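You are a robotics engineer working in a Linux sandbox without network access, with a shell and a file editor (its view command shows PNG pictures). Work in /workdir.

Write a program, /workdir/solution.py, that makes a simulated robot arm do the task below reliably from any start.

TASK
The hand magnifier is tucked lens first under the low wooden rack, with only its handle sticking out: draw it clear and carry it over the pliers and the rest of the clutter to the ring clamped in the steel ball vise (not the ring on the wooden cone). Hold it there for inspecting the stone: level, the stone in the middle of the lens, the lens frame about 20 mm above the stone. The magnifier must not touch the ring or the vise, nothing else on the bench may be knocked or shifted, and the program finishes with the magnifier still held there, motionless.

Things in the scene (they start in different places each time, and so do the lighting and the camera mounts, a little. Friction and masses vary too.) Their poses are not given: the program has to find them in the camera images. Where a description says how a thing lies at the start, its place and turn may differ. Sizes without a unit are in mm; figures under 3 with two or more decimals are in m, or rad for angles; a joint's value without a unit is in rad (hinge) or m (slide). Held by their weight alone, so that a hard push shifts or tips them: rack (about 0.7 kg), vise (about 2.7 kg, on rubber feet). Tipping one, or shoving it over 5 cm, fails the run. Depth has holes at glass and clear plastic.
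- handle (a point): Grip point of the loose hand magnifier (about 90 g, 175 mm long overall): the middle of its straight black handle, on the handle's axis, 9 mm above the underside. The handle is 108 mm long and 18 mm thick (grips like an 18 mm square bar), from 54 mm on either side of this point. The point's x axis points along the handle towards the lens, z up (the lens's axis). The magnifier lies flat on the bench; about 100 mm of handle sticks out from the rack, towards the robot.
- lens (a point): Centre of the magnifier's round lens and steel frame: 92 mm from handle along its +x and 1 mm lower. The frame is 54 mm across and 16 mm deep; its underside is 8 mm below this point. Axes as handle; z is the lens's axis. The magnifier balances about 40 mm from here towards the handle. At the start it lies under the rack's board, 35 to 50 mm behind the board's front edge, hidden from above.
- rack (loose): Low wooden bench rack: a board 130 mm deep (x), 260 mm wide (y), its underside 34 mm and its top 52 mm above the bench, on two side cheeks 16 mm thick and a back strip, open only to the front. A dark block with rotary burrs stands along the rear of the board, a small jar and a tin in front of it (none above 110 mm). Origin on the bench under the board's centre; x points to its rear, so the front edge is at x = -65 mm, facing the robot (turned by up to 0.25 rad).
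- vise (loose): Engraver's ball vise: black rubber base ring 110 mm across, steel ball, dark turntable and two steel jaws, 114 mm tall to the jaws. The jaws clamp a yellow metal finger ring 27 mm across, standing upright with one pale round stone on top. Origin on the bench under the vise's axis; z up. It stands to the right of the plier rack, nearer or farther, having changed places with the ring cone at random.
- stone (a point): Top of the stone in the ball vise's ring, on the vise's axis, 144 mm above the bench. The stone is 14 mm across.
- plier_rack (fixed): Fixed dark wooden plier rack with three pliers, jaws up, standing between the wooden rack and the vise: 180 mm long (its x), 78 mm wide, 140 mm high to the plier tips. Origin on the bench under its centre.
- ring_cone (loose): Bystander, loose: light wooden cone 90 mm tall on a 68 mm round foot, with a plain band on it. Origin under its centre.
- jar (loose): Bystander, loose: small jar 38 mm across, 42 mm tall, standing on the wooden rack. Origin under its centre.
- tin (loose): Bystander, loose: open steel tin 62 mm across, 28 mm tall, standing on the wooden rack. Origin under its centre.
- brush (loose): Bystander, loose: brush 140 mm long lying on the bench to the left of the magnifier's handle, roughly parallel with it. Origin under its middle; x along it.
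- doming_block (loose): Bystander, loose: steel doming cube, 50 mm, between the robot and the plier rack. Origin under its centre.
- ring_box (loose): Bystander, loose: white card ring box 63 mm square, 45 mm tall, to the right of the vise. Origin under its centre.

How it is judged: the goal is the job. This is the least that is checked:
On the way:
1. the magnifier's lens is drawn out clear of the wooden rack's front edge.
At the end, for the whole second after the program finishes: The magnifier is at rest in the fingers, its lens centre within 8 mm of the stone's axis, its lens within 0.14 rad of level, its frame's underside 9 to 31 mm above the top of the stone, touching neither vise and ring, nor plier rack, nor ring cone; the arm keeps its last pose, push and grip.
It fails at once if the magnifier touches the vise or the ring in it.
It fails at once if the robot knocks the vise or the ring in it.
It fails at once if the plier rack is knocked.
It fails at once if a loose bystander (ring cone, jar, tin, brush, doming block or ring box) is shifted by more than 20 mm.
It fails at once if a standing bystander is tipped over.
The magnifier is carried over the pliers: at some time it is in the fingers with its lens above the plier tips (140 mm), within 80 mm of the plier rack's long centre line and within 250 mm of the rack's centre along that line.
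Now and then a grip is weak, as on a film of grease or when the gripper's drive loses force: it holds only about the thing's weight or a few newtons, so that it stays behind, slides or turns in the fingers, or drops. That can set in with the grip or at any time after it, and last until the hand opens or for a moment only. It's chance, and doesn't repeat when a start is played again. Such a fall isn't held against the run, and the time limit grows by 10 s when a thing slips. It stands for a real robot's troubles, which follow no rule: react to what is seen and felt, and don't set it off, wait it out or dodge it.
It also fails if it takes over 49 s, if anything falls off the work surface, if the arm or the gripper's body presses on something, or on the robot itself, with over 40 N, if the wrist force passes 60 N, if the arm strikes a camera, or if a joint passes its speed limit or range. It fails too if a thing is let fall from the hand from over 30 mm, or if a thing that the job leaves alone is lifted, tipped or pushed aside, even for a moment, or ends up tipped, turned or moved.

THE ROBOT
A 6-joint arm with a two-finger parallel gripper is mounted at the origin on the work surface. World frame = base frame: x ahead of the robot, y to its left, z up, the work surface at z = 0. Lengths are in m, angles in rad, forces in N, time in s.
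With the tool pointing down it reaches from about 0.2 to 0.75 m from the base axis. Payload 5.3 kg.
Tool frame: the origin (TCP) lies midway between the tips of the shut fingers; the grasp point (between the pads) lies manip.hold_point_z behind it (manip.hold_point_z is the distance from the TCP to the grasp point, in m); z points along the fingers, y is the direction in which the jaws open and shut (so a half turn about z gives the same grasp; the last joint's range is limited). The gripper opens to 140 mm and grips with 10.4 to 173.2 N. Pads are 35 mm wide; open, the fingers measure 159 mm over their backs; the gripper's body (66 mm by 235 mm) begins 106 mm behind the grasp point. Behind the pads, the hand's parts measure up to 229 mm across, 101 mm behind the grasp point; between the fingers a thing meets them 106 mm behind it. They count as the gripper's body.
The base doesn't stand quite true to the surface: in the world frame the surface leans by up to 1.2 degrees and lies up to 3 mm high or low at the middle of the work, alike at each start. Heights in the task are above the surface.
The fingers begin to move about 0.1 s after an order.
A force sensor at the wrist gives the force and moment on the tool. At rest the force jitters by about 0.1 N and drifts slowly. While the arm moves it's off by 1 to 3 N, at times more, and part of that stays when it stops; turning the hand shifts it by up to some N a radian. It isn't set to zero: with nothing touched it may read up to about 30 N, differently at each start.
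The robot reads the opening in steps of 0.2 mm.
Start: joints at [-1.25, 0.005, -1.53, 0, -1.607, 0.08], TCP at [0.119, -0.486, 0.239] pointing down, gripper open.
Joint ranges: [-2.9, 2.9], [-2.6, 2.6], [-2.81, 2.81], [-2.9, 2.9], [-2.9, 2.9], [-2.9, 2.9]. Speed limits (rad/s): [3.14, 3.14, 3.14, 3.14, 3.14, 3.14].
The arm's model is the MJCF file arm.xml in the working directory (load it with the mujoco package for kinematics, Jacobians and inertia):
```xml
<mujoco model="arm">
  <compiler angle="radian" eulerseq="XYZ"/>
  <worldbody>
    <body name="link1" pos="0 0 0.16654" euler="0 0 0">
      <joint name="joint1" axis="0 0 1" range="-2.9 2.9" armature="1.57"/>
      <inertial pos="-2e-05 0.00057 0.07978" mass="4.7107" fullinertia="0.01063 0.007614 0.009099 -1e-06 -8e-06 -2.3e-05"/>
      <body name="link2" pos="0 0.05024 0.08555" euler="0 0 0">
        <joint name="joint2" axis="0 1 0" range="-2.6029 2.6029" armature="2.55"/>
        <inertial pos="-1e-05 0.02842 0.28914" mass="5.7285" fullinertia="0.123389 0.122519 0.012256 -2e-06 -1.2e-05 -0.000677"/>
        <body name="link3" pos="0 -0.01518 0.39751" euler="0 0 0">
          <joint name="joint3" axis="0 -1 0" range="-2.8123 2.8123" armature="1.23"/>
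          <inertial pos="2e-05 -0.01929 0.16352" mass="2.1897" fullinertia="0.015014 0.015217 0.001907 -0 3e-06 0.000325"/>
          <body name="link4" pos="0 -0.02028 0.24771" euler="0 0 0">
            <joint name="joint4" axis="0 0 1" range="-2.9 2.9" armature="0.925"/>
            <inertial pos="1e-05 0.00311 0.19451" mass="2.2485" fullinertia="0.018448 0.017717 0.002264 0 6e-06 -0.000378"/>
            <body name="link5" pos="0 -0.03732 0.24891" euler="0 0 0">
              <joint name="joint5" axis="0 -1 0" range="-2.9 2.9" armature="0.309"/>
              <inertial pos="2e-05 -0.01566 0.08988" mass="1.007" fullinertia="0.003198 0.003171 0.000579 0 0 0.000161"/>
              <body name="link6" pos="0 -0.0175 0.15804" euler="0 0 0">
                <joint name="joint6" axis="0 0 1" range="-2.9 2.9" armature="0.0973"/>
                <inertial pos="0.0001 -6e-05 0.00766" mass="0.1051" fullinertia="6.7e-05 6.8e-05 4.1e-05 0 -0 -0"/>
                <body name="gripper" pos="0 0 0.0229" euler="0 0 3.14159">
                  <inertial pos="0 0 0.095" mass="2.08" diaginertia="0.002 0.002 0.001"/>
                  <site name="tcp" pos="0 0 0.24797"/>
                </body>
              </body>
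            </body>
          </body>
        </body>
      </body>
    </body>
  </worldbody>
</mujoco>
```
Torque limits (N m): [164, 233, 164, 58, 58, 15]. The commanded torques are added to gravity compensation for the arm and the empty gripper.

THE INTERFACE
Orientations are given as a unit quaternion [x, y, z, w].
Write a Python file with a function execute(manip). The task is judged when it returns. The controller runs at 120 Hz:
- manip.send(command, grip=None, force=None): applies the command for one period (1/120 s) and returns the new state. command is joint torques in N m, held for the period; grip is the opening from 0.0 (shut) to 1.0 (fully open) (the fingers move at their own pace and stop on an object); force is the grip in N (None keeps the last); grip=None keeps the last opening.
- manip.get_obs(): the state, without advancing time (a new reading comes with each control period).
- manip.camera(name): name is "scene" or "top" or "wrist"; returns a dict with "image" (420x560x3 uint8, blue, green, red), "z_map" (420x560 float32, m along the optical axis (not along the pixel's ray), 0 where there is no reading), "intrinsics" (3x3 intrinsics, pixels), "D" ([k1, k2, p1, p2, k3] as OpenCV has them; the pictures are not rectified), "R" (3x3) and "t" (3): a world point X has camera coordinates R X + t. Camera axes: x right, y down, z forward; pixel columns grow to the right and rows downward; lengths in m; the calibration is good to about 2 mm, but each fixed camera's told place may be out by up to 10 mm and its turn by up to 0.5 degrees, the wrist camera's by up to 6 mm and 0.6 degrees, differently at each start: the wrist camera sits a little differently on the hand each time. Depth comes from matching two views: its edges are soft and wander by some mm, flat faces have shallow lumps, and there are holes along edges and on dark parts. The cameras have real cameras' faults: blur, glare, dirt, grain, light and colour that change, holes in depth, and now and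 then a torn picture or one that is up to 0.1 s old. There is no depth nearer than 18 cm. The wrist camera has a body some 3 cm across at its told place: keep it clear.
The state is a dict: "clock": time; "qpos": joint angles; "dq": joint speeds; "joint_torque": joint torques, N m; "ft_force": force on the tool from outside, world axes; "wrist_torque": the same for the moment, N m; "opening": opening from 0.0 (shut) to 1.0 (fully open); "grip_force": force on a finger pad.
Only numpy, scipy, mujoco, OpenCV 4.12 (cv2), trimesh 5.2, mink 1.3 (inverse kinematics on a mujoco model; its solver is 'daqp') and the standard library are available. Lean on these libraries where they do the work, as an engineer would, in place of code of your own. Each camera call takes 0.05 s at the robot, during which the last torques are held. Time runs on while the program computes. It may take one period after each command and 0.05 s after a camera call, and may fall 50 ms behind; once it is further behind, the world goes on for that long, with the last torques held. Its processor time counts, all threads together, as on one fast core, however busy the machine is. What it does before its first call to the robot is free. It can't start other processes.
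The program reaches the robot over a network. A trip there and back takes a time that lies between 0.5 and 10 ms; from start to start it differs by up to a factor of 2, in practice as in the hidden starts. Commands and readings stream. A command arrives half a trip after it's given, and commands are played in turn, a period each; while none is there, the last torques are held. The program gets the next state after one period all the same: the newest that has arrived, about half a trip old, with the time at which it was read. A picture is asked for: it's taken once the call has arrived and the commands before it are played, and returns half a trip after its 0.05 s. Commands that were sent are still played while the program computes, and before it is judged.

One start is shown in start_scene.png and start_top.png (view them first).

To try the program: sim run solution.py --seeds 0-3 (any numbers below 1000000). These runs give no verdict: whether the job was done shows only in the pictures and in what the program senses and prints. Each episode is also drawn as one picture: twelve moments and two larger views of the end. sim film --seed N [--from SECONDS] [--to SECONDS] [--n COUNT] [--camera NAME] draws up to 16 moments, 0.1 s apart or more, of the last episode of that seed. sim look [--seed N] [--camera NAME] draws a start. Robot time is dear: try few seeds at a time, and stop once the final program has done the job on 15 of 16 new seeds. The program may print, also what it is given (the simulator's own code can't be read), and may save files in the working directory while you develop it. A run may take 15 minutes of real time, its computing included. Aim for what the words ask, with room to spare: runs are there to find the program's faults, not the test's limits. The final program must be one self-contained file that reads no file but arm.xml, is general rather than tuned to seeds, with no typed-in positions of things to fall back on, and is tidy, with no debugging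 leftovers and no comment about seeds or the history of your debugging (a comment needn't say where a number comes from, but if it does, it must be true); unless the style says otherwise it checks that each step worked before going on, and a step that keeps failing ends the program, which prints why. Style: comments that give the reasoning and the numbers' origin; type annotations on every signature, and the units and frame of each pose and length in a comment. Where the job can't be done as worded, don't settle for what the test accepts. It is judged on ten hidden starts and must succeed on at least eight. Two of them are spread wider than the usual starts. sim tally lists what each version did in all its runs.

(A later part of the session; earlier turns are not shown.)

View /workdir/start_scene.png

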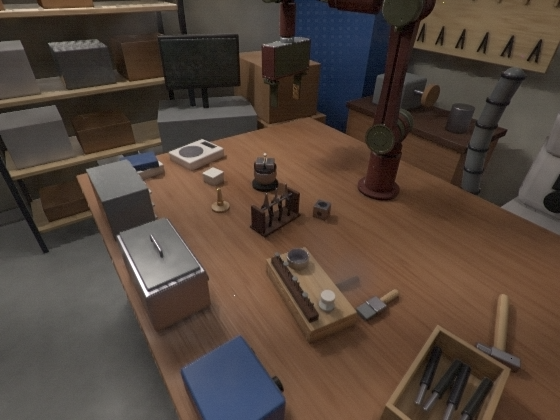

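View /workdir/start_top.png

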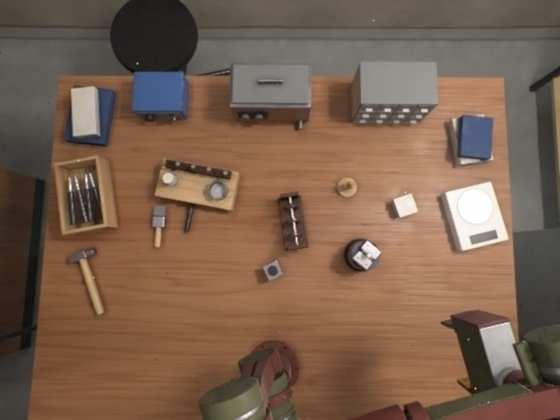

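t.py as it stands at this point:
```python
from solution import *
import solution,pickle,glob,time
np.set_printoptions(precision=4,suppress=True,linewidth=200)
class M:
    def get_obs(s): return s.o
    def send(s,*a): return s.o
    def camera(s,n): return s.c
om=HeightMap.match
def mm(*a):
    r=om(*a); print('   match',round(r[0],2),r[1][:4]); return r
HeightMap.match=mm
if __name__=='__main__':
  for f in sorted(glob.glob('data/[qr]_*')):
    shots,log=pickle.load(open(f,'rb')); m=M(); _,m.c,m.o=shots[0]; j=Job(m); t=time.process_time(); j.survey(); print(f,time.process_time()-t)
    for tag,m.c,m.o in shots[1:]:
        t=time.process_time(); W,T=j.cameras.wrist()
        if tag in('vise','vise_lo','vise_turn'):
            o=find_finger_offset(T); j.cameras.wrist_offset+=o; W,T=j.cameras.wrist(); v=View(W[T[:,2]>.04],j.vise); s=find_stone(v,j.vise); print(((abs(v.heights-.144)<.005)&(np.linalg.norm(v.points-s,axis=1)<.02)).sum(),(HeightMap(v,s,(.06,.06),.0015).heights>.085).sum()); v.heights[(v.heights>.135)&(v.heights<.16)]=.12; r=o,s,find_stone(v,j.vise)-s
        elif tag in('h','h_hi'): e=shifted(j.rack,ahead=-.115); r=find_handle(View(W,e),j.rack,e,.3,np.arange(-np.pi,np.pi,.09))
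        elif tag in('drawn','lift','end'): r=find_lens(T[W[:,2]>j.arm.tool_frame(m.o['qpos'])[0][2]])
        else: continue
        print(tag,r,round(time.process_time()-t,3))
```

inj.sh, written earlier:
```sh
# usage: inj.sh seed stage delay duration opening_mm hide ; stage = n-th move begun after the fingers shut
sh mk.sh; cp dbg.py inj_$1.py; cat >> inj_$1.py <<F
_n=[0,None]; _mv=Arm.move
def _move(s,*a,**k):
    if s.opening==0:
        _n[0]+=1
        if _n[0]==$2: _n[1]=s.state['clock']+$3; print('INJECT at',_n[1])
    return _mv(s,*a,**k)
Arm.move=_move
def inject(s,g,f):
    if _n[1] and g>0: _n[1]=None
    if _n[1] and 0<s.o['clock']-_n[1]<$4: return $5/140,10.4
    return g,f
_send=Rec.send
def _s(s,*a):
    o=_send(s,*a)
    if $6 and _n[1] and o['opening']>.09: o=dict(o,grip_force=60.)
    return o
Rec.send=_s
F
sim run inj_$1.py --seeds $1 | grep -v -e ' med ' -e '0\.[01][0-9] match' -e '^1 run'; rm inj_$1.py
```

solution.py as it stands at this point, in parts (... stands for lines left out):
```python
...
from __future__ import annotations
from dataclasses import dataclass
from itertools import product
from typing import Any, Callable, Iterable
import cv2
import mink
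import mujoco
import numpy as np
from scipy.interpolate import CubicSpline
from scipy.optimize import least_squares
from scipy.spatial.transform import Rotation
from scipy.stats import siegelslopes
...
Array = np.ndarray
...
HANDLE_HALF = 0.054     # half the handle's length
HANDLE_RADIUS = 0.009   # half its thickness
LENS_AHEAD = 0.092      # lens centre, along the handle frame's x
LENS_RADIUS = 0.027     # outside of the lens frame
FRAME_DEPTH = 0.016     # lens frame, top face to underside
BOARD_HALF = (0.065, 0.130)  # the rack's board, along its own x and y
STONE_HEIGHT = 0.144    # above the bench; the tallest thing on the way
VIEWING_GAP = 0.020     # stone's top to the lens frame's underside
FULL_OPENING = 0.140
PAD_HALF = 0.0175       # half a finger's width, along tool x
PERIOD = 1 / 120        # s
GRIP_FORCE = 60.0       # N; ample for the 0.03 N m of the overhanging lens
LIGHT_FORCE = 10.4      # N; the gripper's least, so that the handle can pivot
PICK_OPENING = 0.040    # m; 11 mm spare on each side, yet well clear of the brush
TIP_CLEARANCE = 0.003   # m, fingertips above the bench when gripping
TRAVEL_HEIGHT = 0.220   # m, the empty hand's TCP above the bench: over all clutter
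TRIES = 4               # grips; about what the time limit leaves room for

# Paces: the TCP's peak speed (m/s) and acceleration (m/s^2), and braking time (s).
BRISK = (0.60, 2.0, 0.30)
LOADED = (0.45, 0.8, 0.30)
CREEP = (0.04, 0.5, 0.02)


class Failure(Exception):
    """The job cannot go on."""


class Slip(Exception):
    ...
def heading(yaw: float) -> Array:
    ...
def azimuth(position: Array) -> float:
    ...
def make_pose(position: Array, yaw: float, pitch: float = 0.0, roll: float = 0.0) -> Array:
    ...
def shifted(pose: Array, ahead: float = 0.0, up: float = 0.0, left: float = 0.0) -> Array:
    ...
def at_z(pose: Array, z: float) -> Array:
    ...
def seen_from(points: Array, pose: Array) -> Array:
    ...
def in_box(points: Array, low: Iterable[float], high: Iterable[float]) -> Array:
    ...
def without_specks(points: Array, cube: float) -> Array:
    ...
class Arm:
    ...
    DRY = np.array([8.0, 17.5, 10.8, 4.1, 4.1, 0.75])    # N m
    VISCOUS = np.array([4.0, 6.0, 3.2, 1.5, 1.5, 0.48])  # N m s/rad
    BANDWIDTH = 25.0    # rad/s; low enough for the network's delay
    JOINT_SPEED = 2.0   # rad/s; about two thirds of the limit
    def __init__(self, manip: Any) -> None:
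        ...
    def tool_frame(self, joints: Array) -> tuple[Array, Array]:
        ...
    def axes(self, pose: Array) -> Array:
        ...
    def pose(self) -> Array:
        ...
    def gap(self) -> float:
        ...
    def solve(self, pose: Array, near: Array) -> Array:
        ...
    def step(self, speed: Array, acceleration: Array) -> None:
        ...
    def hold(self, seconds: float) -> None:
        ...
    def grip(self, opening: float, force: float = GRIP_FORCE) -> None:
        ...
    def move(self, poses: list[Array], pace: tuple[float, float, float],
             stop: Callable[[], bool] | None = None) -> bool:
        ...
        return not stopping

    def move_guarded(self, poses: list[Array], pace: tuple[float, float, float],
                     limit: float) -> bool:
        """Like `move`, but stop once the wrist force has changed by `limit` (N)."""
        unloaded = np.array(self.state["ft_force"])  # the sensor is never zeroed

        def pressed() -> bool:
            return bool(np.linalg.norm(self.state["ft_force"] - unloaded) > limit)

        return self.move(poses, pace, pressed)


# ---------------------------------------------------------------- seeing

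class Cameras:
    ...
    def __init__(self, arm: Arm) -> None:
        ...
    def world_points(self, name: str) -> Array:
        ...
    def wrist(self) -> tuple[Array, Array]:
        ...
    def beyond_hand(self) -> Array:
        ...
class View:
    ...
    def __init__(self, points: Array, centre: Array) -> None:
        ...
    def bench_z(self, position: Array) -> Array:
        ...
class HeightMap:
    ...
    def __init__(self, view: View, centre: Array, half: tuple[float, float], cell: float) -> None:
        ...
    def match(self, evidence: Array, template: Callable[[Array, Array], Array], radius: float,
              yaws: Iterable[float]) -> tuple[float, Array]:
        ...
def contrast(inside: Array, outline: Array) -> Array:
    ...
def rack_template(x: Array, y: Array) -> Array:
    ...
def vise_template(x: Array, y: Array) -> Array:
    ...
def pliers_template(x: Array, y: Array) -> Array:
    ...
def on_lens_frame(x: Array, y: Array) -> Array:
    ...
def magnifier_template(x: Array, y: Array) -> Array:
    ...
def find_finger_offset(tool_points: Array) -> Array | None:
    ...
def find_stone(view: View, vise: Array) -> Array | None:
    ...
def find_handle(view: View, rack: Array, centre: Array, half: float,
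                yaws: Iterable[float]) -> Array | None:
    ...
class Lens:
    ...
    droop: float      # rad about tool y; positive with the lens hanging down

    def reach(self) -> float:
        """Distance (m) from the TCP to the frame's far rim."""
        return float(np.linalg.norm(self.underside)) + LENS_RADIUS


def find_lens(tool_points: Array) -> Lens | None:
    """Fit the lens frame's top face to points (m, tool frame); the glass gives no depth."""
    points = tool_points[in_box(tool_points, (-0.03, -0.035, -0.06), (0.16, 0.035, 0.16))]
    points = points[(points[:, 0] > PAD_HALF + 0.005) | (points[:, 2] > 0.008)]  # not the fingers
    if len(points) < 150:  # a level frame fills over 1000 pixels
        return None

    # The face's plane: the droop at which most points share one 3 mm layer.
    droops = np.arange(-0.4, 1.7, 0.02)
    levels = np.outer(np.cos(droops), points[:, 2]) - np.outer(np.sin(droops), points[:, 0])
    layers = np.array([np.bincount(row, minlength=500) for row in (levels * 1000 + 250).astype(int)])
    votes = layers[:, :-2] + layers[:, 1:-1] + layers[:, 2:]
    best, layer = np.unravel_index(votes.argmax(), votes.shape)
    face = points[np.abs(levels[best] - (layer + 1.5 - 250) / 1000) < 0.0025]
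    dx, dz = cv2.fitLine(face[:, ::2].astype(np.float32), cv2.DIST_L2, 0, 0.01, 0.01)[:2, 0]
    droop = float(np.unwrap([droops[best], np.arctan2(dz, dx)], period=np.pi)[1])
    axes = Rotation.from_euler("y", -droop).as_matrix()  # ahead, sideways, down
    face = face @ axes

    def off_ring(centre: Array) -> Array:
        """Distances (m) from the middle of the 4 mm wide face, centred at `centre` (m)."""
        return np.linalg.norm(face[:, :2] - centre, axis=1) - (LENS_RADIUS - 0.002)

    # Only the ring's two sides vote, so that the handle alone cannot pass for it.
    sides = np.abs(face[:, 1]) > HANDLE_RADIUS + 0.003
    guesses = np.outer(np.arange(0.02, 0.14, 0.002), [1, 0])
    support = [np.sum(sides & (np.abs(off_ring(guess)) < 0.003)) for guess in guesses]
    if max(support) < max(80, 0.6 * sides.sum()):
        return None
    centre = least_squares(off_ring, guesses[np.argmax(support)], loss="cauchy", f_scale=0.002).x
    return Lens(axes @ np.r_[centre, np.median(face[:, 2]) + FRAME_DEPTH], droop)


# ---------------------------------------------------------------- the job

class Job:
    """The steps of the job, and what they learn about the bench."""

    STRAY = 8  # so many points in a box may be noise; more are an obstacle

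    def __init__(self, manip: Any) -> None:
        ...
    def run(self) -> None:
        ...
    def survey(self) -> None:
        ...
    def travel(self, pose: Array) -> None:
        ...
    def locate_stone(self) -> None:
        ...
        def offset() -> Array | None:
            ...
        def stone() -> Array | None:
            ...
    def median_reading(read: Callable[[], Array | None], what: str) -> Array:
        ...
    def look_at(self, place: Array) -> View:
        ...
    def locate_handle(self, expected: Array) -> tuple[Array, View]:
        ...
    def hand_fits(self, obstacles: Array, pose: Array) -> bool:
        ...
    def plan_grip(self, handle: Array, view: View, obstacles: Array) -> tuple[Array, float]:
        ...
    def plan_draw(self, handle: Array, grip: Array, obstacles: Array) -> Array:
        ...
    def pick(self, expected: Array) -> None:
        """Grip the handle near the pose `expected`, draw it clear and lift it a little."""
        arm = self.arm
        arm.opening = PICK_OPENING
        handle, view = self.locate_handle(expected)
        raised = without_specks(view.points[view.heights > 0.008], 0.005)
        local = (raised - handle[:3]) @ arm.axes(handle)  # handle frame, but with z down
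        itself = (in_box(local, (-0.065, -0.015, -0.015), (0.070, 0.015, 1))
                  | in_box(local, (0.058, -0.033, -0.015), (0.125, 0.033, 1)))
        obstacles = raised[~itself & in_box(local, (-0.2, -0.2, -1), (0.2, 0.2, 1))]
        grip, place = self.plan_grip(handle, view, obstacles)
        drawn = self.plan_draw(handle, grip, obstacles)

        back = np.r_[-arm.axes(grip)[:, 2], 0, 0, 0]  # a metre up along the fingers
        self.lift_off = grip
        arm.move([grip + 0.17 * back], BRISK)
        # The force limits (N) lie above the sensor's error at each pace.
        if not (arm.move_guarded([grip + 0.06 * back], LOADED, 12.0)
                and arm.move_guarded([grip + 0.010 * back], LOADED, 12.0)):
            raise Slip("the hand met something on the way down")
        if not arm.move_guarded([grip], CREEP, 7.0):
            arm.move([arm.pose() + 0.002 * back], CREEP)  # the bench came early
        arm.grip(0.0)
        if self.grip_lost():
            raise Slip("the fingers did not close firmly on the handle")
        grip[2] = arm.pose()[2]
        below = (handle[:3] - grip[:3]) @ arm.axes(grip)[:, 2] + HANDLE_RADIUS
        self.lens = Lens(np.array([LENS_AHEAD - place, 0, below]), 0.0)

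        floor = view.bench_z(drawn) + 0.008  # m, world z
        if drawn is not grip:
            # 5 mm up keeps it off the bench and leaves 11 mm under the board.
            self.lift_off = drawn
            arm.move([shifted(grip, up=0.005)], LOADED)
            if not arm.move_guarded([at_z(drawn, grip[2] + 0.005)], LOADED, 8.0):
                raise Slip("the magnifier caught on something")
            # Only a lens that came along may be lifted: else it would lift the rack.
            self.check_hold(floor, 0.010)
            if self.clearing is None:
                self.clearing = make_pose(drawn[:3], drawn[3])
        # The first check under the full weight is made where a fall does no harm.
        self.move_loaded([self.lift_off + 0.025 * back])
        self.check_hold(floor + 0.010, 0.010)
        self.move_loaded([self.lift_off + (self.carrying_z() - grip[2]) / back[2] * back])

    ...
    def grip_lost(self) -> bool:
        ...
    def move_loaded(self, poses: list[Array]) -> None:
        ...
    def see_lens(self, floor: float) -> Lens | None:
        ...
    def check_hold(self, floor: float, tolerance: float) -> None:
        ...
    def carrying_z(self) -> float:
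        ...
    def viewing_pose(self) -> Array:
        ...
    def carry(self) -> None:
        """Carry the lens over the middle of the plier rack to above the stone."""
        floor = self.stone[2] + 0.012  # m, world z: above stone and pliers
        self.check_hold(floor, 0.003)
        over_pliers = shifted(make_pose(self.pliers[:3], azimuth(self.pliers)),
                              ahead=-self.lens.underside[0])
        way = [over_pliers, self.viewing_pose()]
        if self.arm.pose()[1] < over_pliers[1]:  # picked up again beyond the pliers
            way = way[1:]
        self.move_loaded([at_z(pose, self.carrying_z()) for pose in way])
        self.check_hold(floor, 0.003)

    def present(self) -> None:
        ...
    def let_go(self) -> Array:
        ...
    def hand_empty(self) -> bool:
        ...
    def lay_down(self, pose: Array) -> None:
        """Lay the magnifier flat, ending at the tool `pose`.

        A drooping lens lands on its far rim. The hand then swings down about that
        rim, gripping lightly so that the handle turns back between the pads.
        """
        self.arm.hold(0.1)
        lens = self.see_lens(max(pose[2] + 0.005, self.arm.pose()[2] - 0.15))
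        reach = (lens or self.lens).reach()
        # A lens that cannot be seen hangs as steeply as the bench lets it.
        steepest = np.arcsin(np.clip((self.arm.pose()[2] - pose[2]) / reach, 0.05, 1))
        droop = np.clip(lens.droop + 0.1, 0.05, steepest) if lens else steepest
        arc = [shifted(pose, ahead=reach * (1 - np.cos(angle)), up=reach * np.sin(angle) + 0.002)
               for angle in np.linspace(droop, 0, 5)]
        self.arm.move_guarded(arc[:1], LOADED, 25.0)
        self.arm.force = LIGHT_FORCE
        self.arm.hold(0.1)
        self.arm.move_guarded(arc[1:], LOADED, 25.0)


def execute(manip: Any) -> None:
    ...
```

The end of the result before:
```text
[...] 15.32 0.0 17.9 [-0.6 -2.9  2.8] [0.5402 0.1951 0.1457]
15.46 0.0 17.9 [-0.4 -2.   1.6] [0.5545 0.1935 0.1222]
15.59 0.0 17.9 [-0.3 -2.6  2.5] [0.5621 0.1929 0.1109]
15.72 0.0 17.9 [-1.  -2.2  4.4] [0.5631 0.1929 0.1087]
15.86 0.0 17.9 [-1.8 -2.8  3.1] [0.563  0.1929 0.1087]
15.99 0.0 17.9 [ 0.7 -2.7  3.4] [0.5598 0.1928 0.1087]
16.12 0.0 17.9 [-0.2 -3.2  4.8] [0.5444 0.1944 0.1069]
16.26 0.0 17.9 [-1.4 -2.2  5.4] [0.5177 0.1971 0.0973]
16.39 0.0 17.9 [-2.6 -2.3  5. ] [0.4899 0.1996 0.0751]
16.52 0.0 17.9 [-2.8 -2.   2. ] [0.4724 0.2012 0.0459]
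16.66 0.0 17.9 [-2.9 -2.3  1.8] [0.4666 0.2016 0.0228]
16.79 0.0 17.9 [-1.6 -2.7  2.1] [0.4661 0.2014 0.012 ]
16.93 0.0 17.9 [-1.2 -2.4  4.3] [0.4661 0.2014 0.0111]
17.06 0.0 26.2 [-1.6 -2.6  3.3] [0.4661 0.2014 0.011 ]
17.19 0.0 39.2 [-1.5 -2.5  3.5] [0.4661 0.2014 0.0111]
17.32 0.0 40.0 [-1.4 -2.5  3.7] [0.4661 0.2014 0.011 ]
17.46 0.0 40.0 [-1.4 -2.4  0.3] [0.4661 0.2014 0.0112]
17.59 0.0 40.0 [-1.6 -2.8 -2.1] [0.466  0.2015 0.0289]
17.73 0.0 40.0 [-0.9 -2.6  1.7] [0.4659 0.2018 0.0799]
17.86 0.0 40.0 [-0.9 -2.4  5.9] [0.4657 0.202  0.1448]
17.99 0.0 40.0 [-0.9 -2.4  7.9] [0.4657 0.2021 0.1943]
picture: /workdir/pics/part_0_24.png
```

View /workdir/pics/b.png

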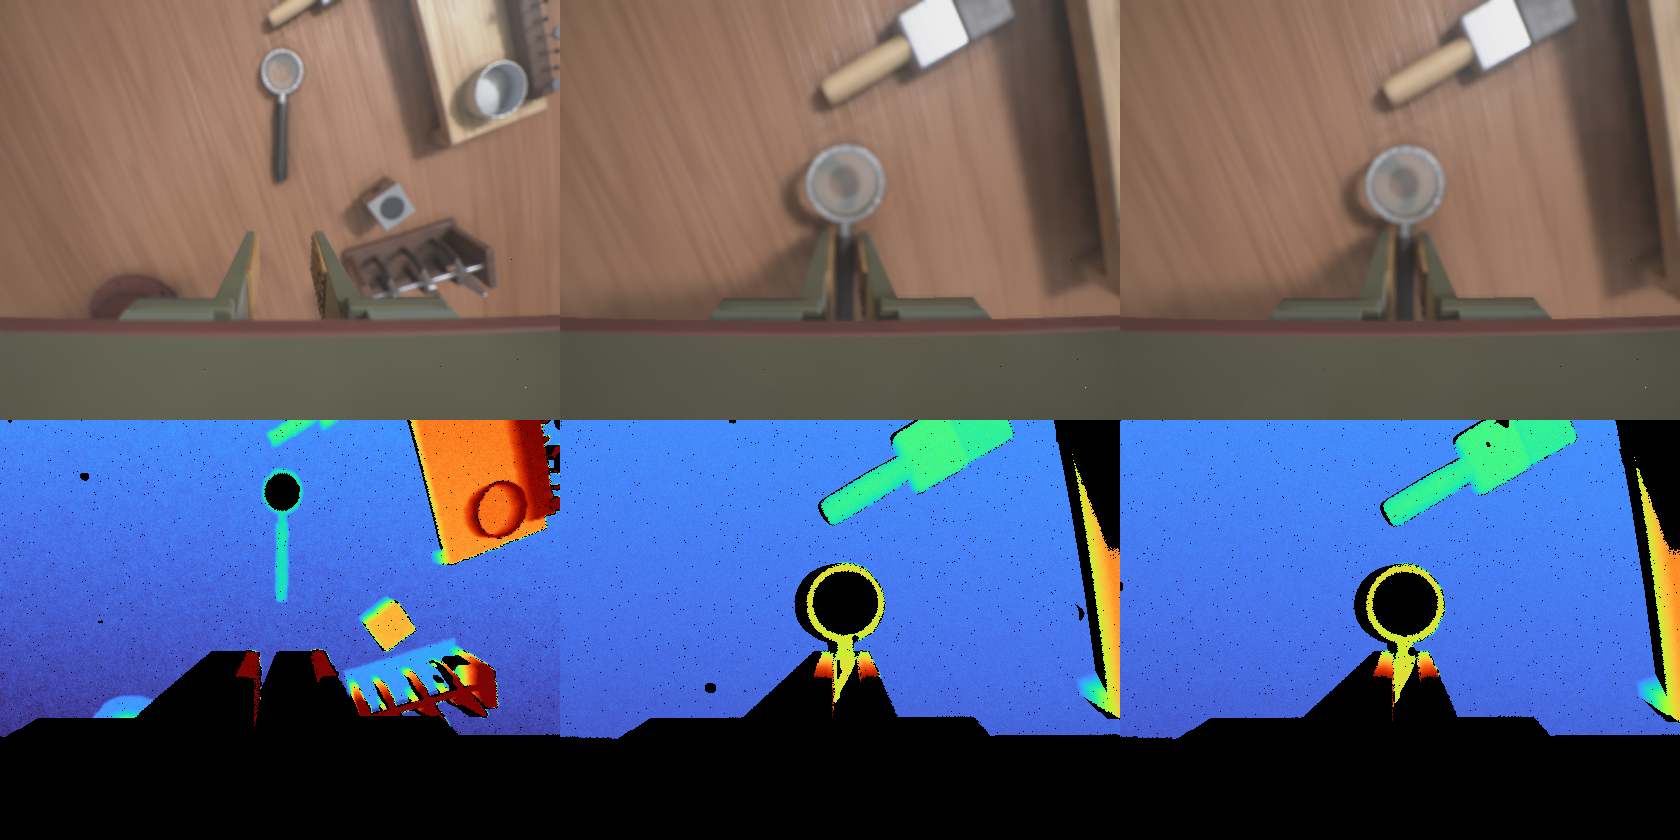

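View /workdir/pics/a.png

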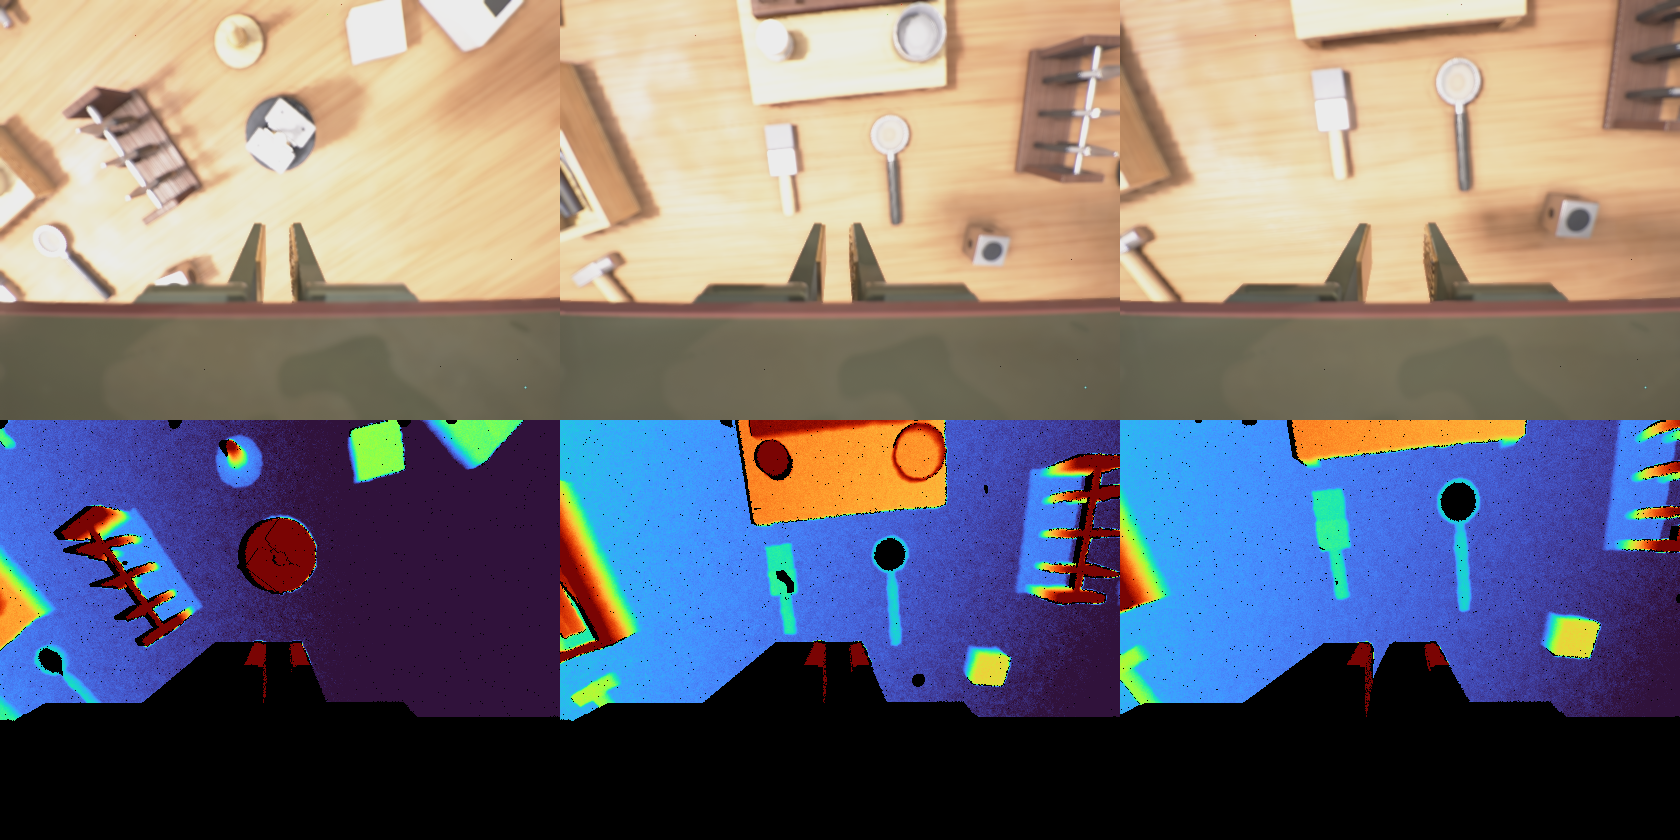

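```bash
cd /workdir; cat > t3.py <<'E'
from t import *
import sys
s,l=pickle.load(open('data/s_219230188.pkl','rb')); print([round(o['grip_force'],1) for o in l if 10.3<o['clock']<10.5])
shots,log=pickle.load(open('data/s_219095109.pkl','rb')); m=M(); _,m.c,m.o=shots[0]; j=Job(m)
_,m.c,m.o=shots[1]; j.cameras.wrist_offset=find_finger_offset(j.cameras.wrist()[1])
def tr(f,e,a):
    if f.f_code.co_name!='find_lens': return
    if e=='return':
        L=f.f_locals; print(f.f_lineno,len(L['points']),L.get('droop'),L['droops'][L['best']],len(L['face']),max(L['support']),L['sides'].sum(),np.percentile(L['face'],[0,50,100],axis=0))
    return tr
for t in(8.6,18.2):
    _,m.c,m.o=min(shots,key=lambda s:abs(s[2]['clock']-t)); sys.settrace(tr); print(j.see_lens(.022)); sys.settrace(None)
E
python t3.py; grep -n "floor" solution.py
```

```text
[59.8, 59.8, 59.8, 59.9, 44.9, 33.8, 25.4, 19.1, 15.2, 12.9, 11.5, 10.6, 10.1, 9.7, 9.4, 9.3, 59.7, 60.0, 60.0, 60.0, 60.0, 60.0, 60.0]
509 2051 -0.0129502322524786 -0.019999999999999685 1751 895 939 [[ 0.0227 -0.0343 -0.0125]
 [ 0.0575 -0.0011 -0.0102]
 [ 0.1228  0.0345 -0.0072]]
Lens(underside=array([ 0.0676, -0.0004,  0.0049]), droop=-0.0129502322524786)
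507 3547 0.016773000359535217 0.02000000000000035 1811 292 938 [[ 0.0133 -0.016   0.0052]
 [ 0.1292  0.0113  0.0077]
 [ 0.1599  0.035   0.0105]]
None
115:    keys = np.floor(points / cube).astype(np.int64) @ [1, 10 ** 4, 10 ** 8]
725:        floor = view.bench_z(drawn) + 0.008  # m, world z
733:            self.check_hold(floor, 0.010)
738:        self.check_hold(floor + 0.010, 0.010)
753:    def see_lens(self, floor: float) -> Lens | None:
754:        """The lens in the hand, from the points above world z = `floor` (m)."""
756:        return find_lens(tool[world[:, 2] > floor])
758:    def check_hold(self, floor: float, tolerance: float) -> None:
759:        """Measure the lens above `floor` (m, world z); it may have moved by `tolerance` (m)."""
762:            lens = self.see_lens(floor)
784:        floor = self.stone[2] + 0.012  # m, world z: above stone and pliers
785:        self.check_hold(floor, 0.003)
792:        self.check_hold(floor, 0.003)
```

```bash
cd /workdir; python - <<'E'
s=open('solution.py').read()
a=s.index("def find_lens("); b=s.index("# ---------------------------------------------------------------- the job")
s=s[:a]+'''def fit_ring(face: Array, rough_droop: float) -> Lens | None:
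    """The lens whose top face is the flat layer `face` (m, tool frame), if that is a ring."""
    dx, dz = cv2.fitLine(face[:, ::2].astype(np.float32), cv2.DIST_L2, 0, 0.01, 0.01)[:2, 0]
    droop = float(np.unwrap([rough_droop, np.arctan2(dz, dx)], period=np.pi)[1])  # rad
    axes = Rotation.from_euler("y", -droop).as_matrix()  # ahead, sideways, down
    face = face @ axes

    def off_ring(centre: Array) -> Array:
        """Distances (m) from the middle of the 4 mm wide face, centred at `centre` (m)."""
        return np.linalg.norm(face[:, :2] - centre, axis=1) - (LENS_RADIUS - 0.002)

    # Only the ring's two sides vote, so that the handle alone cannot pass for it.
    # On a solid face under half of the points near the ring would be on it.
    sides = np.abs(face[:, 1]) > HANDLE_RADIUS + 0.003
    guesses = np.outer(np.arange(0.02, 0.14, 0.002), [1, 0])
    support = [np.sum(sides & (np.abs(off_ring(guess)) < 0.003)) for guess in guesses]
    guess = guesses[np.argmax(support)]
    if max(support) < max(80, 0.7 * np.sum(sides & (off_ring(guess) < 0.010))):
        return None
    centre = least_squares(off_ring, guess, loss="cauchy", f_scale=0.002).x
    return Lens(axes @ np.r_[centre, np.median(face[:, 2]) + FRAME_DEPTH], droop)


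def find_lens(tool_points: Array) -> Lens | None:
    """Find the lens frame's top face among points (m, tool frame); glass gives no depth."""
    points = tool_points[in_box(tool_points, (-0.03, -0.035, -0.06), (0.16, 0.035, 0.16))]
    points = points[(points[:, 0] > PAD_HALF + 0.005) | (points[:, 2] > 0.008)]  # not the fingers
    droops = np.arange(-0.4, 1.7, 0.02)  # rad
    # Take the fullest 3 mm layer at any droop; if that is some clutter, the next.
    for _ in range(5):
        if len(points) < 150:  # a level frame fills over 1000 pixels
            break
        levels = np.outer(np.cos(droops), points[:, 2]) - np.outer(np.sin(droops), points[:, 0])
        levels = 1000 * (levels - levels.min())  # mm
        layers = np.array([np.bincount(row, minlength=500) for row in levels.astype(int)])
        votes = layers[:, :-2] + layers[:, 1:-1] + layers[:, 2:]
        best, layer = np.unravel_index(votes.argmax(), votes.shape)
        in_layer = np.abs(levels[best] - (layer + 1.5)) < 2.5
        lens = fit_ring(points[in_layer], droops[best])
        if lens is not None:
            return lens
        points = points[~in_layer]
    return None


'''+s[b:]
s=s.replace('''                     limit: float) -> bool:
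        """Like `move`, but stop once the wrist force has changed by `limit` (N)."""''','''                     limit: float, stop: Callable[[], bool] | None = None) -> bool:
        """Like `move`, but also stop once the wrist force has changed by `limit` (N)."""''')
s=s.replace('''        def pressed() -> bool:
            return bool(np.linalg.norm(self.state["ft_force"] - unloaded) > limit)

        return self.move(poses, pace, pressed)''','''        def must_stop() -> bool:
            pressed = bool(np.linalg.norm(self.state["ft_force"] - unloaded) > limit)
            return pressed or (stop is not None and stop())

        return self.move(poses, pace, must_stop)''')
s=s.replace("CREEP = (0.04, 0.5, 0.02)","GENTLE = (0.13, 0.8, 0.05)\nCREEP = (0.03, 0.5, 0.02)")
s=s.replace("arm.move_guarded([grip + 0.010 * back], LOADED, 12.0)","arm.move_guarded([grip + 0.008 * back], GENTLE, 12.0)")
s=s.replace('''        self.arm.move_guarded(arc[:1], LOADED, 25.0)
        self.arm.force = LIGHT_FORCE
        self.arm.hold(0.1)
        self.arm.move_guarded(arc[1:], LOADED, 25.0)
''','''        # Should it fall on the way, the fingers must not come down on top of it.
        if self.arm.move_guarded(arc[:1], LOADED, 20.0, self.hand_empty):
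            self.arm.force = LIGHT_FORCE
            self.arm.hold(0.1)
            self.arm.move_guarded(arc[1:], GENTLE, 25.0, self.hand_empty)
''')
s=s.replace("LOADED = (0.45, 0.8, 0.30)","LOADED = (0.45, 0.8, 0.20)")
s=s.replace('''        way = [over_pliers, self.viewing_pose()]
        if self.arm.pose()[1] < over_pliers[1]:  # picked up again beyond the pliers
            way = way[1:]
''','''        way = (over_pliers, self.viewing_pose())
''')
open('solution.py','w').write(s)
E
wc -l solution.py; sed -i 's/sys.settrace(tr);//' t3.py; python t3.py | tail -2
sh inj.sh 26 5 0.2 9 17.935 1 | grep -v match; sh inj.sh 27 5 0.95 0.1 22 0| grep -v match;  sh inj.sh 28 5 1.3 0.1 22 0| grep -v match
```

```text
873 solution.py
Lens(underside=array([ 0.0674, -0.0004,  0.0048]), droop=-0.006305128335952759)
Lens(underside=array([0.0551, 0.    , 0.0046]), droop=-0.012755624949932098)
seed 26: ran (30.82 s, 0.53 s of it while the program computed)
  peaks (forces smoothed over 0.04 s; joint_speed as a share of its limit): {'wrist_N': 5.01, 'joint_speed': 0.48}
  printed:
    data/s_219519073.pkl
      3.79 find_handle [0.5026 0.2976 0.0164 0.0078 0.     0.    ]
      3.79 grip (array([0.5167, 0.2978, 0.0105, 0.0078, 0.    , 0.    ]), 0.013999999999999985)
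      8.35 find_lens Lens(underside=array([0.0755, 0.    , 0.0042]), droop=-9.95460941339843e-05)
      8.90 find_lens Lens(underside=array([0.0755, 0.    , 0.0042]), droop=0.00149739277549088)
      10.37 find_lens Lens(underside=array([ 0.0755, -0.0001,  0.0041]), droop=0.0017156741814687848)
    INJECT at 10.566699999999999
      12.58 find_lens Lens(underside=array([-0.015 , -0.0005,  0.0898]), droop=1.5042551755905151)
      12.64 find_lens Lens(underside=array([-0.0149, -0.0003,  0.0898]), droop=1.5010113716125488)
      12.70 find_lens Lens(underside=array([-0.0151, -0.0005,  0.0899]), droop=1.5028358697891235)
    12.7 s: the magnifier slid or turned in the fingers
      14.93 find_lens Lens(underside=array([-0.0149, -0.0004,  0.09  ]), droop=1.510371446609497)
      20.87 find_handle [0.4111 0.2975 0.0159 0.0121 0.     0.    ]
      20.87 grip (array([0.4451, 0.298 , 0.0101, 0.0121, 0.    , 0.    ]), 0.034)
      24.69 find_lens Lens(underside=array([0.0558, 0.0002, 0.0043]), droop=-0.01134546846151352)
      26.11 find_lens Lens(underside=array([0.0559, 0.0001, 0.0043]), droop=-0.01083382684737444)
      28.38 find_lens Lens(underside=array([0.0558, 0.0001, 0.0043]), droop=-0.009728090837597847)
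      29.32 find_lens Lens(underside=array([0.0559, 0.0001, 0.0043]), droop=-0.014330366626381874)
    Holding the lens 20.6 mm above the stone, 0.2 mm off its axis.
seed 26 drawn, picture: /workdir/pics/film_31_26.png
seed 27: ran (22.92 s, 0.5 s of it while the program computed)
  peaks (forces smoothed over 0.04 s; joint_speed as a share of its limit): {'wrist_N': 4.9, 'joint_speed': 0.39}
  printed:
    data/s_219572147.pkl
      4.40 find_handle [ 0.533   0.3423  0.0151 -0.1618  0.      0.    ]
      4.40 grip (array([ 0.5469,  0.3401,  0.0093, -0.1618,  0.    ,  0.    ]), 0.013999999999999985)
      8.93 find_lens Lens(underside=array([0.0726, 0.0002, 0.0066]), droop=0.03849177062511444)
      9.49 find_lens Lens(underside=array([0.0705, 0.0002, 0.0142]), droop=0.13522504270076752)
      9.55 find_lens Lens(underside=array([0.0707, 0.0002, 0.0141]), droop=0.12733307480812073)
      9.61 find_lens Lens(underside=array([0.0706, 0.0002, 0.0141]), droop=0.1357027292251587)
    9.6 s: the magnifier slid or turned in the fingers
      9.77 find_lens Lens(underside=array([0.0707, 0.0003, 0.0141]), droop=0.1341634839773178)
    INJECT at 11.075
      12.57 find_handle [ 0.434   0.3568  0.0148 -0.151   0.      0.    ]
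      12.57 grip (array([ 0.4676,  0.3518,  0.0091, -0.151 ,  0.    ,  0.    ]), 0.034)
      16.38 find_lens Lens(underside=array([0.0545, 0.0001, 0.0033]), droop=-0.014288749545812607)
      17.79 find_lens Lens(underside=array([0.0546, 0.0001, 0.0032]), droop=-0.018296951428055763)
      20.52 find_lens Lens(underside=array([0.0545, 0.    , 0.0033]), droop=-0.014164894819259644)
      21.47 find_lens Lens(underside=array([0.0546, 0.    , 0.0033]), droop=-0.015324569307267666)
    Holding the lens 20.9 mm above the stone, 0.2 mm off its axis.
seed 27 drawn, picture: /workdir/pics/film_32_27.png
seed 28: ran (28.53 s, 1.19 s of it while the program computed)
  peaks (forces smoothed over 0.04 s; joint_speed as a share of its limit): {'wrist_N': 5.98, 'joint_speed': 0.48}
  printed:
    data/s_219624558.pkl
      4.29 find_handle [ 0.4996  0.3115  0.0168 -0.1348  0.      0.    ]
      4.29 grip (array([ 0.5234,  0.3084,  0.0111, -0.1348,  0.    ,  0.    ]), 0.023999999999999994)
      8.83 find_lens Lens(underside=array([ 0.063 , -0.    ,  0.0046]), droop=-0.022348640486598015)
      9.38 find_lens Lens(underside=array([ 0.063 , -0.    ,  0.0047]), droop=-0.021336641162633896)
      10.82 find_lens Lens(underside=array([ 0.063 , -0.0001,  0.0048]), droop=-0.022922134026885033)
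    INJECT at 12.116700000000002
    12.3 s: the grip gave way
      13.38 find_handle None
      13.99 find_handle [ 0.4498 -0.4032  0.0043  0.9535  0.      0.    ]
      17.16 find_handle [ 0.4404 -0.4153  0.0035  0.9536  0.      0.    ]
      17.16 grip (array([ 0.4601, -0.3875, -0.0017,  0.9536,  0.    ,  0.    ]), 0.034)
      21.04 find_lens Lens(underside=array([0.054 , 0.    , 0.0043]), droop=0.001019241870380938)
      22.48 find_lens Lens(underside=array([ 0.0541, -0.    ,  0.0043]), droop=-0.0014370984863489866)
      26.12 find_lens Lens(underside=array([ 0.054 , -0.    ,  0.0044]), droop=0.00019988654821645468)
      27.07 find_lens Lens(underside=array([0.054 , 0.    , 0.0043]), droop=0.0012242627562955022)
    Holding the lens 21.0 mm above the stone, 0.2 mm off its axis.
seed 28 drawn, picture: /workdir/pics/film_33_28.png
```

```bash
cd /workdir; for a in "29 5 0.2 1.5 17.935 1" "30 5 0.75 0.1 22 0" "31 5 0.6 0.1 22 0" "32 5 1.0 0.1 22 0" "33 1 0.0 9 19 1"; do sh inj.sh $a | grep -v -e ' [89]\.[0-9]* find_lens L'; done
```

```text
seed 29: ran (32.17 s, 0.46 s of it while the program computed)
  peaks (forces smoothed over 0.04 s; joint_speed as a share of its limit): {'wrist_N': 19.5, 'joint_speed': 0.49}
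  printed:
    data/s_219809196.pkl
      4.00 match (0.7848296761512756, array([ 0.3994,  0.2522,  0.0043, -0.14  ,  0.    ,  0.    ]))
      4.00 find_handle [ 0.4052  0.2508  0.0133 -0.1294  0.      0.    ]
      4.00 grip (array([ 0.431 ,  0.2475,  0.0075, -0.1294,  0.    ,  0.    ]), 0.025999999999999995)
      10.39 find_lens Lens(underside=array([ 0.0629, -0.    ,  0.0034]), droop=-0.019563620910048485)
    INJECT at 10.5917
      12.82 find_lens Lens(underside=array([-0.0201,  0.    ,  0.084 ]), droop=1.5377050638198853)
      12.88 find_lens Lens(underside=array([-0.0201,  0.0001,  0.0841]), droop=1.5405564308166504)
      12.94 find_lens Lens(underside=array([-0.0202,  0.0001,  0.084 ]), droop=1.539004921913147)
    12.9 s: the magnifier slid or turned in the fingers
      15.37 find_lens Lens(underside=array([-0.0205,  0.0001,  0.0844]), droop=1.543806552886963)
      21.18 match (0.8931888341903687, array([ 0.3405,  0.2596,  0.004 , -0.1294,  0.    ,  0.    ]))
      21.18 find_handle [ 0.3432  0.2598  0.013  -0.1245  0.      0.    ]
      21.18 grip (array([ 0.377 ,  0.2557,  0.0073, -0.1245,  0.    ,  0.    ]), 0.034)
      25.31 find_lens Lens(underside=array([ 0.055 , -0.0001,  0.0034]), droop=-0.014194989576935768)
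      25.86 find_lens Lens(underside=array([ 0.055 , -0.0001,  0.0034]), droop=-0.015171417035162449)
      27.27 find_lens Lens(underside=array([ 0.0551, -0.0002,  0.0034]), droop=-0.01713159680366516)
      29.71 find_lens Lens(underside=array([ 0.0552, -0.0003,  0.0035]), droop=-0.016286905854940414)
      30.66 find_lens Lens(underside=array([ 0.0551, -0.0002,  0.0034]), droop=-0.014977495186030865)
    Holding the lens 20.9 mm above the stone, 0.0 mm off its axis.
seed 29 drawn, picture: /workdir/pics/film_34_29.png
seed 30: ran (21.69 s, 0.42 s of it while the program computed)
  peaks (forces smoothed over 0.04 s; joint_speed as a share of its limit): {'wrist_N': 8.03, 'joint_speed': 0.49}
  printed:
    data/s_219960545.pkl
      3.55 match (0.7203125357627869, array([ 0.4731,  0.1994,  0.0043, -0.02  ,  0.    ,  0.    ]))
      3.55 find_handle [ 0.4916  0.1979  0.0133 -0.0591  0.      0.    ]
      3.55 grip (array([ 0.5056,  0.1972,  0.0077, -0.0591,  0.    ,  0.    ]), 0.013999999999999985)
    8.8 s: the magnifier slid or turned in the fingers
    INJECT at 10.0333
      11.68 match (0.9299064874649048, array([ 0.3915,  0.2069,  0.0035, -0.0591,  0.    ,  0.    ]))
      11.68 find_handle [ 0.3945  0.2058  0.0125 -0.0563  0.      0.    ]
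      11.68 grip (array([ 0.4285,  0.204 ,  0.007 , -0.0563,  0.    ,  0.    ]), 0.034)
      15.44 find_lens Lens(underside=array([ 0.0543, -0.    ,  0.004 ]), droop=-0.018191194161772728)
      16.85 find_lens Lens(underside=array([ 0.0544, -0.    ,  0.004 ]), droop=-0.01864265277981758)
      19.30 find_lens Lens(underside=array([ 0.0544, -0.0001,  0.004 ]), droop=-0.02001356892287731)
      20.23 find_lens Lens(underside=array([ 0.0543, -0.    ,  0.0039]), droop=-0.0178912952542305)
    Holding the lens 20.6 mm above the stone, 0.0 mm off its axis.
seed 30 drawn, picture: /workdir/pics/film_35_30.png
seed 31: ran (32.02 s, 0.53 s of it while the program computed)
  peaks (forces smoothed over 0.04 s; joint_speed as a share of its limit): {'wrist_N': 5.37, 'joint_speed': 0.46}
  printed:
    data/s_220039939.pkl
      3.48 match (0.7337461113929749, array([ 0.5051,  0.1636,  0.0048, -0.1   ,  0.    ,  0.    ]))
      3.48 find_handle [ 0.517   0.1626  0.0138 -0.0754  0.      0.    ]
      3.48 grip (array([ 0.535 ,  0.1614,  0.008 , -0.0754,  0.    ,  0.    ]), 0.017999999999999988)
      7.93 find_lens Lens(underside=array([0.0716, 0.0003, 0.0053]), droop=0.0032025061082094908)
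    INJECT at 10.5417
    10.8 s: the grip gave way
      11.80 match (0.9236759543418884, array([ 0.4445, -0.0028,  0.0011, -0.193 ,  0.    ,  0.    ]))
      11.80 find_handle [ 0.4304  0.0005  0.0126 -0.2099  0.      0.    ]
      11.80 grip (array([ 0.4149,  0.004 ,  0.0064, -0.2099,  0.    ,  0.    ]), -0.016000000000000042)
      15.50 find_lens Lens(underside=array([ 0.0745, -0.02  ,  0.0039]), droop=0.05294669792056084)
      15.56 find_lens Lens(underside=array([0.0664, 0.0182, 0.0037]), droop=0.041211504489183426)
      15.62 find_lens Lens(underside=array([ 0.0743, -0.0196,  0.004 ]), droop=0.05553077533841133)
    15.6 s: the magnifier slid or turned in the fingers
      15.78 find_lens Lens(underside=array([0.0702, 0.0199, 0.003 ]), droop=0.015468387864530087)
      18.50 match (0.8953846096992493, array([ 0.4429, -0.004 ,  0.0009, -0.2099,  0.    ,  0.    ]))
      18.50 find_handle [ 0.4295 -0.0024  0.0125 -0.2216  0.      0.    ]
      18.50 grip (array([ 0.414 ,  0.0013,  0.0063, -0.2216,  0.    ,  0.    ]), -0.016000000000000042)
      22.25 find_lens Lens(underside=array([ 0.118 , -0.0005,  0.0065]), droop=0.012314739637076855)
      22.31 find_lens Lens(underside=array([ 0.1183, -0.0006,  0.0065]), droop=0.010655079036951065)
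      22.37 find_lens Lens(underside=array([0.0733, 0.0197, 0.0027]), droop=0.01411378849297762)
    22.4 s: the magnifier slid or turned in the fingers
      22.52 find_lens Lens(underside=array([ 0.1185, -0.0006,  0.0066]), droop=0.011626002378761768)
      25.27 match (0.9248465895652771, array([ 0.442 , -0.0067,  0.0008, -0.2216,  0.    ,  0.    ]))
      25.27 find_handle [ 0.4293 -0.0045  0.0127 -0.2266  0.      0.    ]
      25.27 grip (array([ 0.4138, -0.0008,  0.0065, -0.2266,  0.    ,  0.    ]), -0.016000000000000042)
      29.01 find_lens Lens(underside=array([ 0.1175, -0.0005,  0.0066]), droop=0.012209934182465076)
      29.07 find_lens Lens(underside=array([ 0.1181, -0.0007,  0.0066]), droop=0.012456689029932022)
      29.12 find_lens Lens(underside=array([ 0.1183, -0.0006,  0.0065]), droop=0.012354157865047455)
    29.1 s: the magnifier slid or turned in the fingers
      29.28 find_lens Lens(underside=array([ 0.1181, -0.0005,  0.0067]), droop=0.011463684029877186)
    Stopped: no grip held in 4 tries
seed 31 drawn, picture: /workdir/pics/film_36_31.png
seed 32: ran (32.39 s, 0.58 s of it while the program computed)
  peaks (forces smoothed over 0.04 s; joint_speed as a share of its limit): {'wrist_N': 5.8, 'joint_speed': 0.4}
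  printed:
    data/s_220143916.pkl
      4.33 match (0.71875, array([ 0.5024,  0.3762,  0.0077, -0.02  ,  0.    ,  0.    ]))
      4.33 find_handle [ 0.5064  0.3772  0.0167 -0.0499  0.      0.    ]
      4.33 grip (array([ 0.5244,  0.3764,  0.0108, -0.0499,  0.    ,  0.    ]), 0.017999999999999988)
      10.82 find_lens Lens(underside=array([0.0715, 0.0002, 0.0039]), droop=-0.003598771756514907)
    INJECT at 11.8167
    12.0 s: the grip gave way
      13.08 match (0.8773584365844727, array([0.4085, 0.0908, 0.0014, 0.0865, 0.    , 0.    ]))
      13.08 find_handle [0.4101 0.093  0.0138 0.0695 0.     0.    ]
      13.08 grip (array([0.3922, 0.0919, 0.0077, 0.0695, 0.    , 0.    ]), -0.018000000000000044)
    16.4 s: the grip gave way
      18.82 match (0.9326018691062927, array([0.4081, 0.0928, 0.0015, 0.0695, 0.    , 0.    ]))
      18.82 find_handle [0.4111 0.0934 0.0138 0.0747 0.     0.    ]
      18.82 grip (array([0.3932, 0.0922, 0.0077, 0.0747, 0.    , 0.    ]), -0.018000000000000044)
      22.60 find_lens Lens(underside=array([0.0871, 0.0007, 0.0048]), droop=0.061667390167713165)
      22.66 find_lens Lens(underside=array([0.0572, 0.0196, 0.0026]), droop=0.06303578615188599)
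      22.72 find_lens Lens(underside=array([0.0886, 0.0012, 0.0048]), droop=0.06077917292714119)
    22.7 s: the magnifier slid or turned in the fingers
      22.88 find_lens Lens(underside=array([0.0574, 0.0194, 0.0029]), droop=0.0613817498087883)
      25.60 match (0.9351266026496887, array([0.4092, 0.0932, 0.0015, 0.0747, 0.    , 0.    ]))
      25.60 find_handle [0.4108 0.0924 0.0136 0.0812 0.     0.    ]
      25.60 grip (array([0.3929, 0.0911, 0.0074, 0.0812, 0.    , 0.    ]), -0.018000000000000044)
      29.36 find_lens Lens(underside=array([ 0.0858, -0.0003,  0.0043]), droop=0.07216131687164307)
      29.42 find_lens Lens(underside=array([0.0863, 0.    , 0.0042]), droop=0.06197062507271767)
      29.48 find_lens Lens(underside=array([ 0.0614, -0.0208,  0.0025]), droop=0.06012416258454323)
    29.5 s: the magnifier slid or turned in the fingers
      29.63 find_lens Lens(underside=array([0.058 , 0.02  , 0.0022]), droop=0.06182887777686119)
    Stopped: no grip held in 4 tries
seed 32 drawn, picture: /workdir/pics/film_37_32.png
seed 33: ran (24.28 s, 1.09 s of it while the program computed)
  peaks (forces smoothed over 0.04 s; joint_speed as a share of its limit): {'wrist_N': 4.81, 'joint_speed': 0.64}
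  printed:
    data/s_220257822.pkl
      3.72 match (0.7437106370925903, array([ 0.4998,  0.1828,  0.0041, -0.12  ,  0.    ,  0.    ]))
      3.72 find_handle [ 0.5034  0.1826  0.0131 -0.1391  0.      0.    ]
      3.72 grip (array([ 0.5232,  0.1799,  0.0073, -0.1391,  0.    ,  0.    ]), 0.01999999999999999)
    INJECT at 6.9667
      8.22 find_lens None
      8.28 find_lens None
      8.33 find_lens None
    8.3 s: the magnifier slid or turned in the fingers
      10.70 match (0.7046875357627869, array([ 0.4828,  0.1848,  0.0041, -0.1391,  0.    ,  0.    ]))
      10.70 find_handle [ 0.5015  0.1822  0.0131 -0.1471  0.      0.    ]
      11.65 match (0.7358934283256531, array([ 0.4988,  0.1828,  0.0041, -0.1716,  0.    ,  0.    ]))
      11.65 find_handle [ 0.5028  0.1828  0.0131 -0.1437  0.      0.    ]
      12.99 match (0.7360248565673828, array([ 0.4918,  0.1838,  0.0041, -0.1437,  0.    ,  0.    ]))
      12.99 find_handle [ 0.5042  0.1825  0.0131 -0.1386  0.      0.    ]
      12.99 grip (array([ 0.5241,  0.1798,  0.0073, -0.1386,  0.    ,  0.    ]), 0.01999999999999999)
      17.48 find_lens Lens(underside=array([0.0674, 0.0004, 0.004 ]), droop=-0.014760307036340237)
      18.03 find_lens Lens(underside=array([0.0673, 0.0004, 0.004 ]), droop=-0.008984040468931198)
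      19.48 find_lens Lens(underside=array([0.0672, 0.0002, 0.004 ]), droop=-0.0090132225304842)
      21.78 find_lens Lens(underside=array([0.0674, 0.0003, 0.004 ]), droop=-0.01085371058434248)
      22.77 find_lens Lens(underside=array([0.0674, 0.0003, 0.004 ]), droop=-0.017735101282596588)
    Holding the lens 20.7 mm above the stone, 0.1 mm off its axis.
seed 33 drawn, picture: /workdir/pics/film_38_33.png
```

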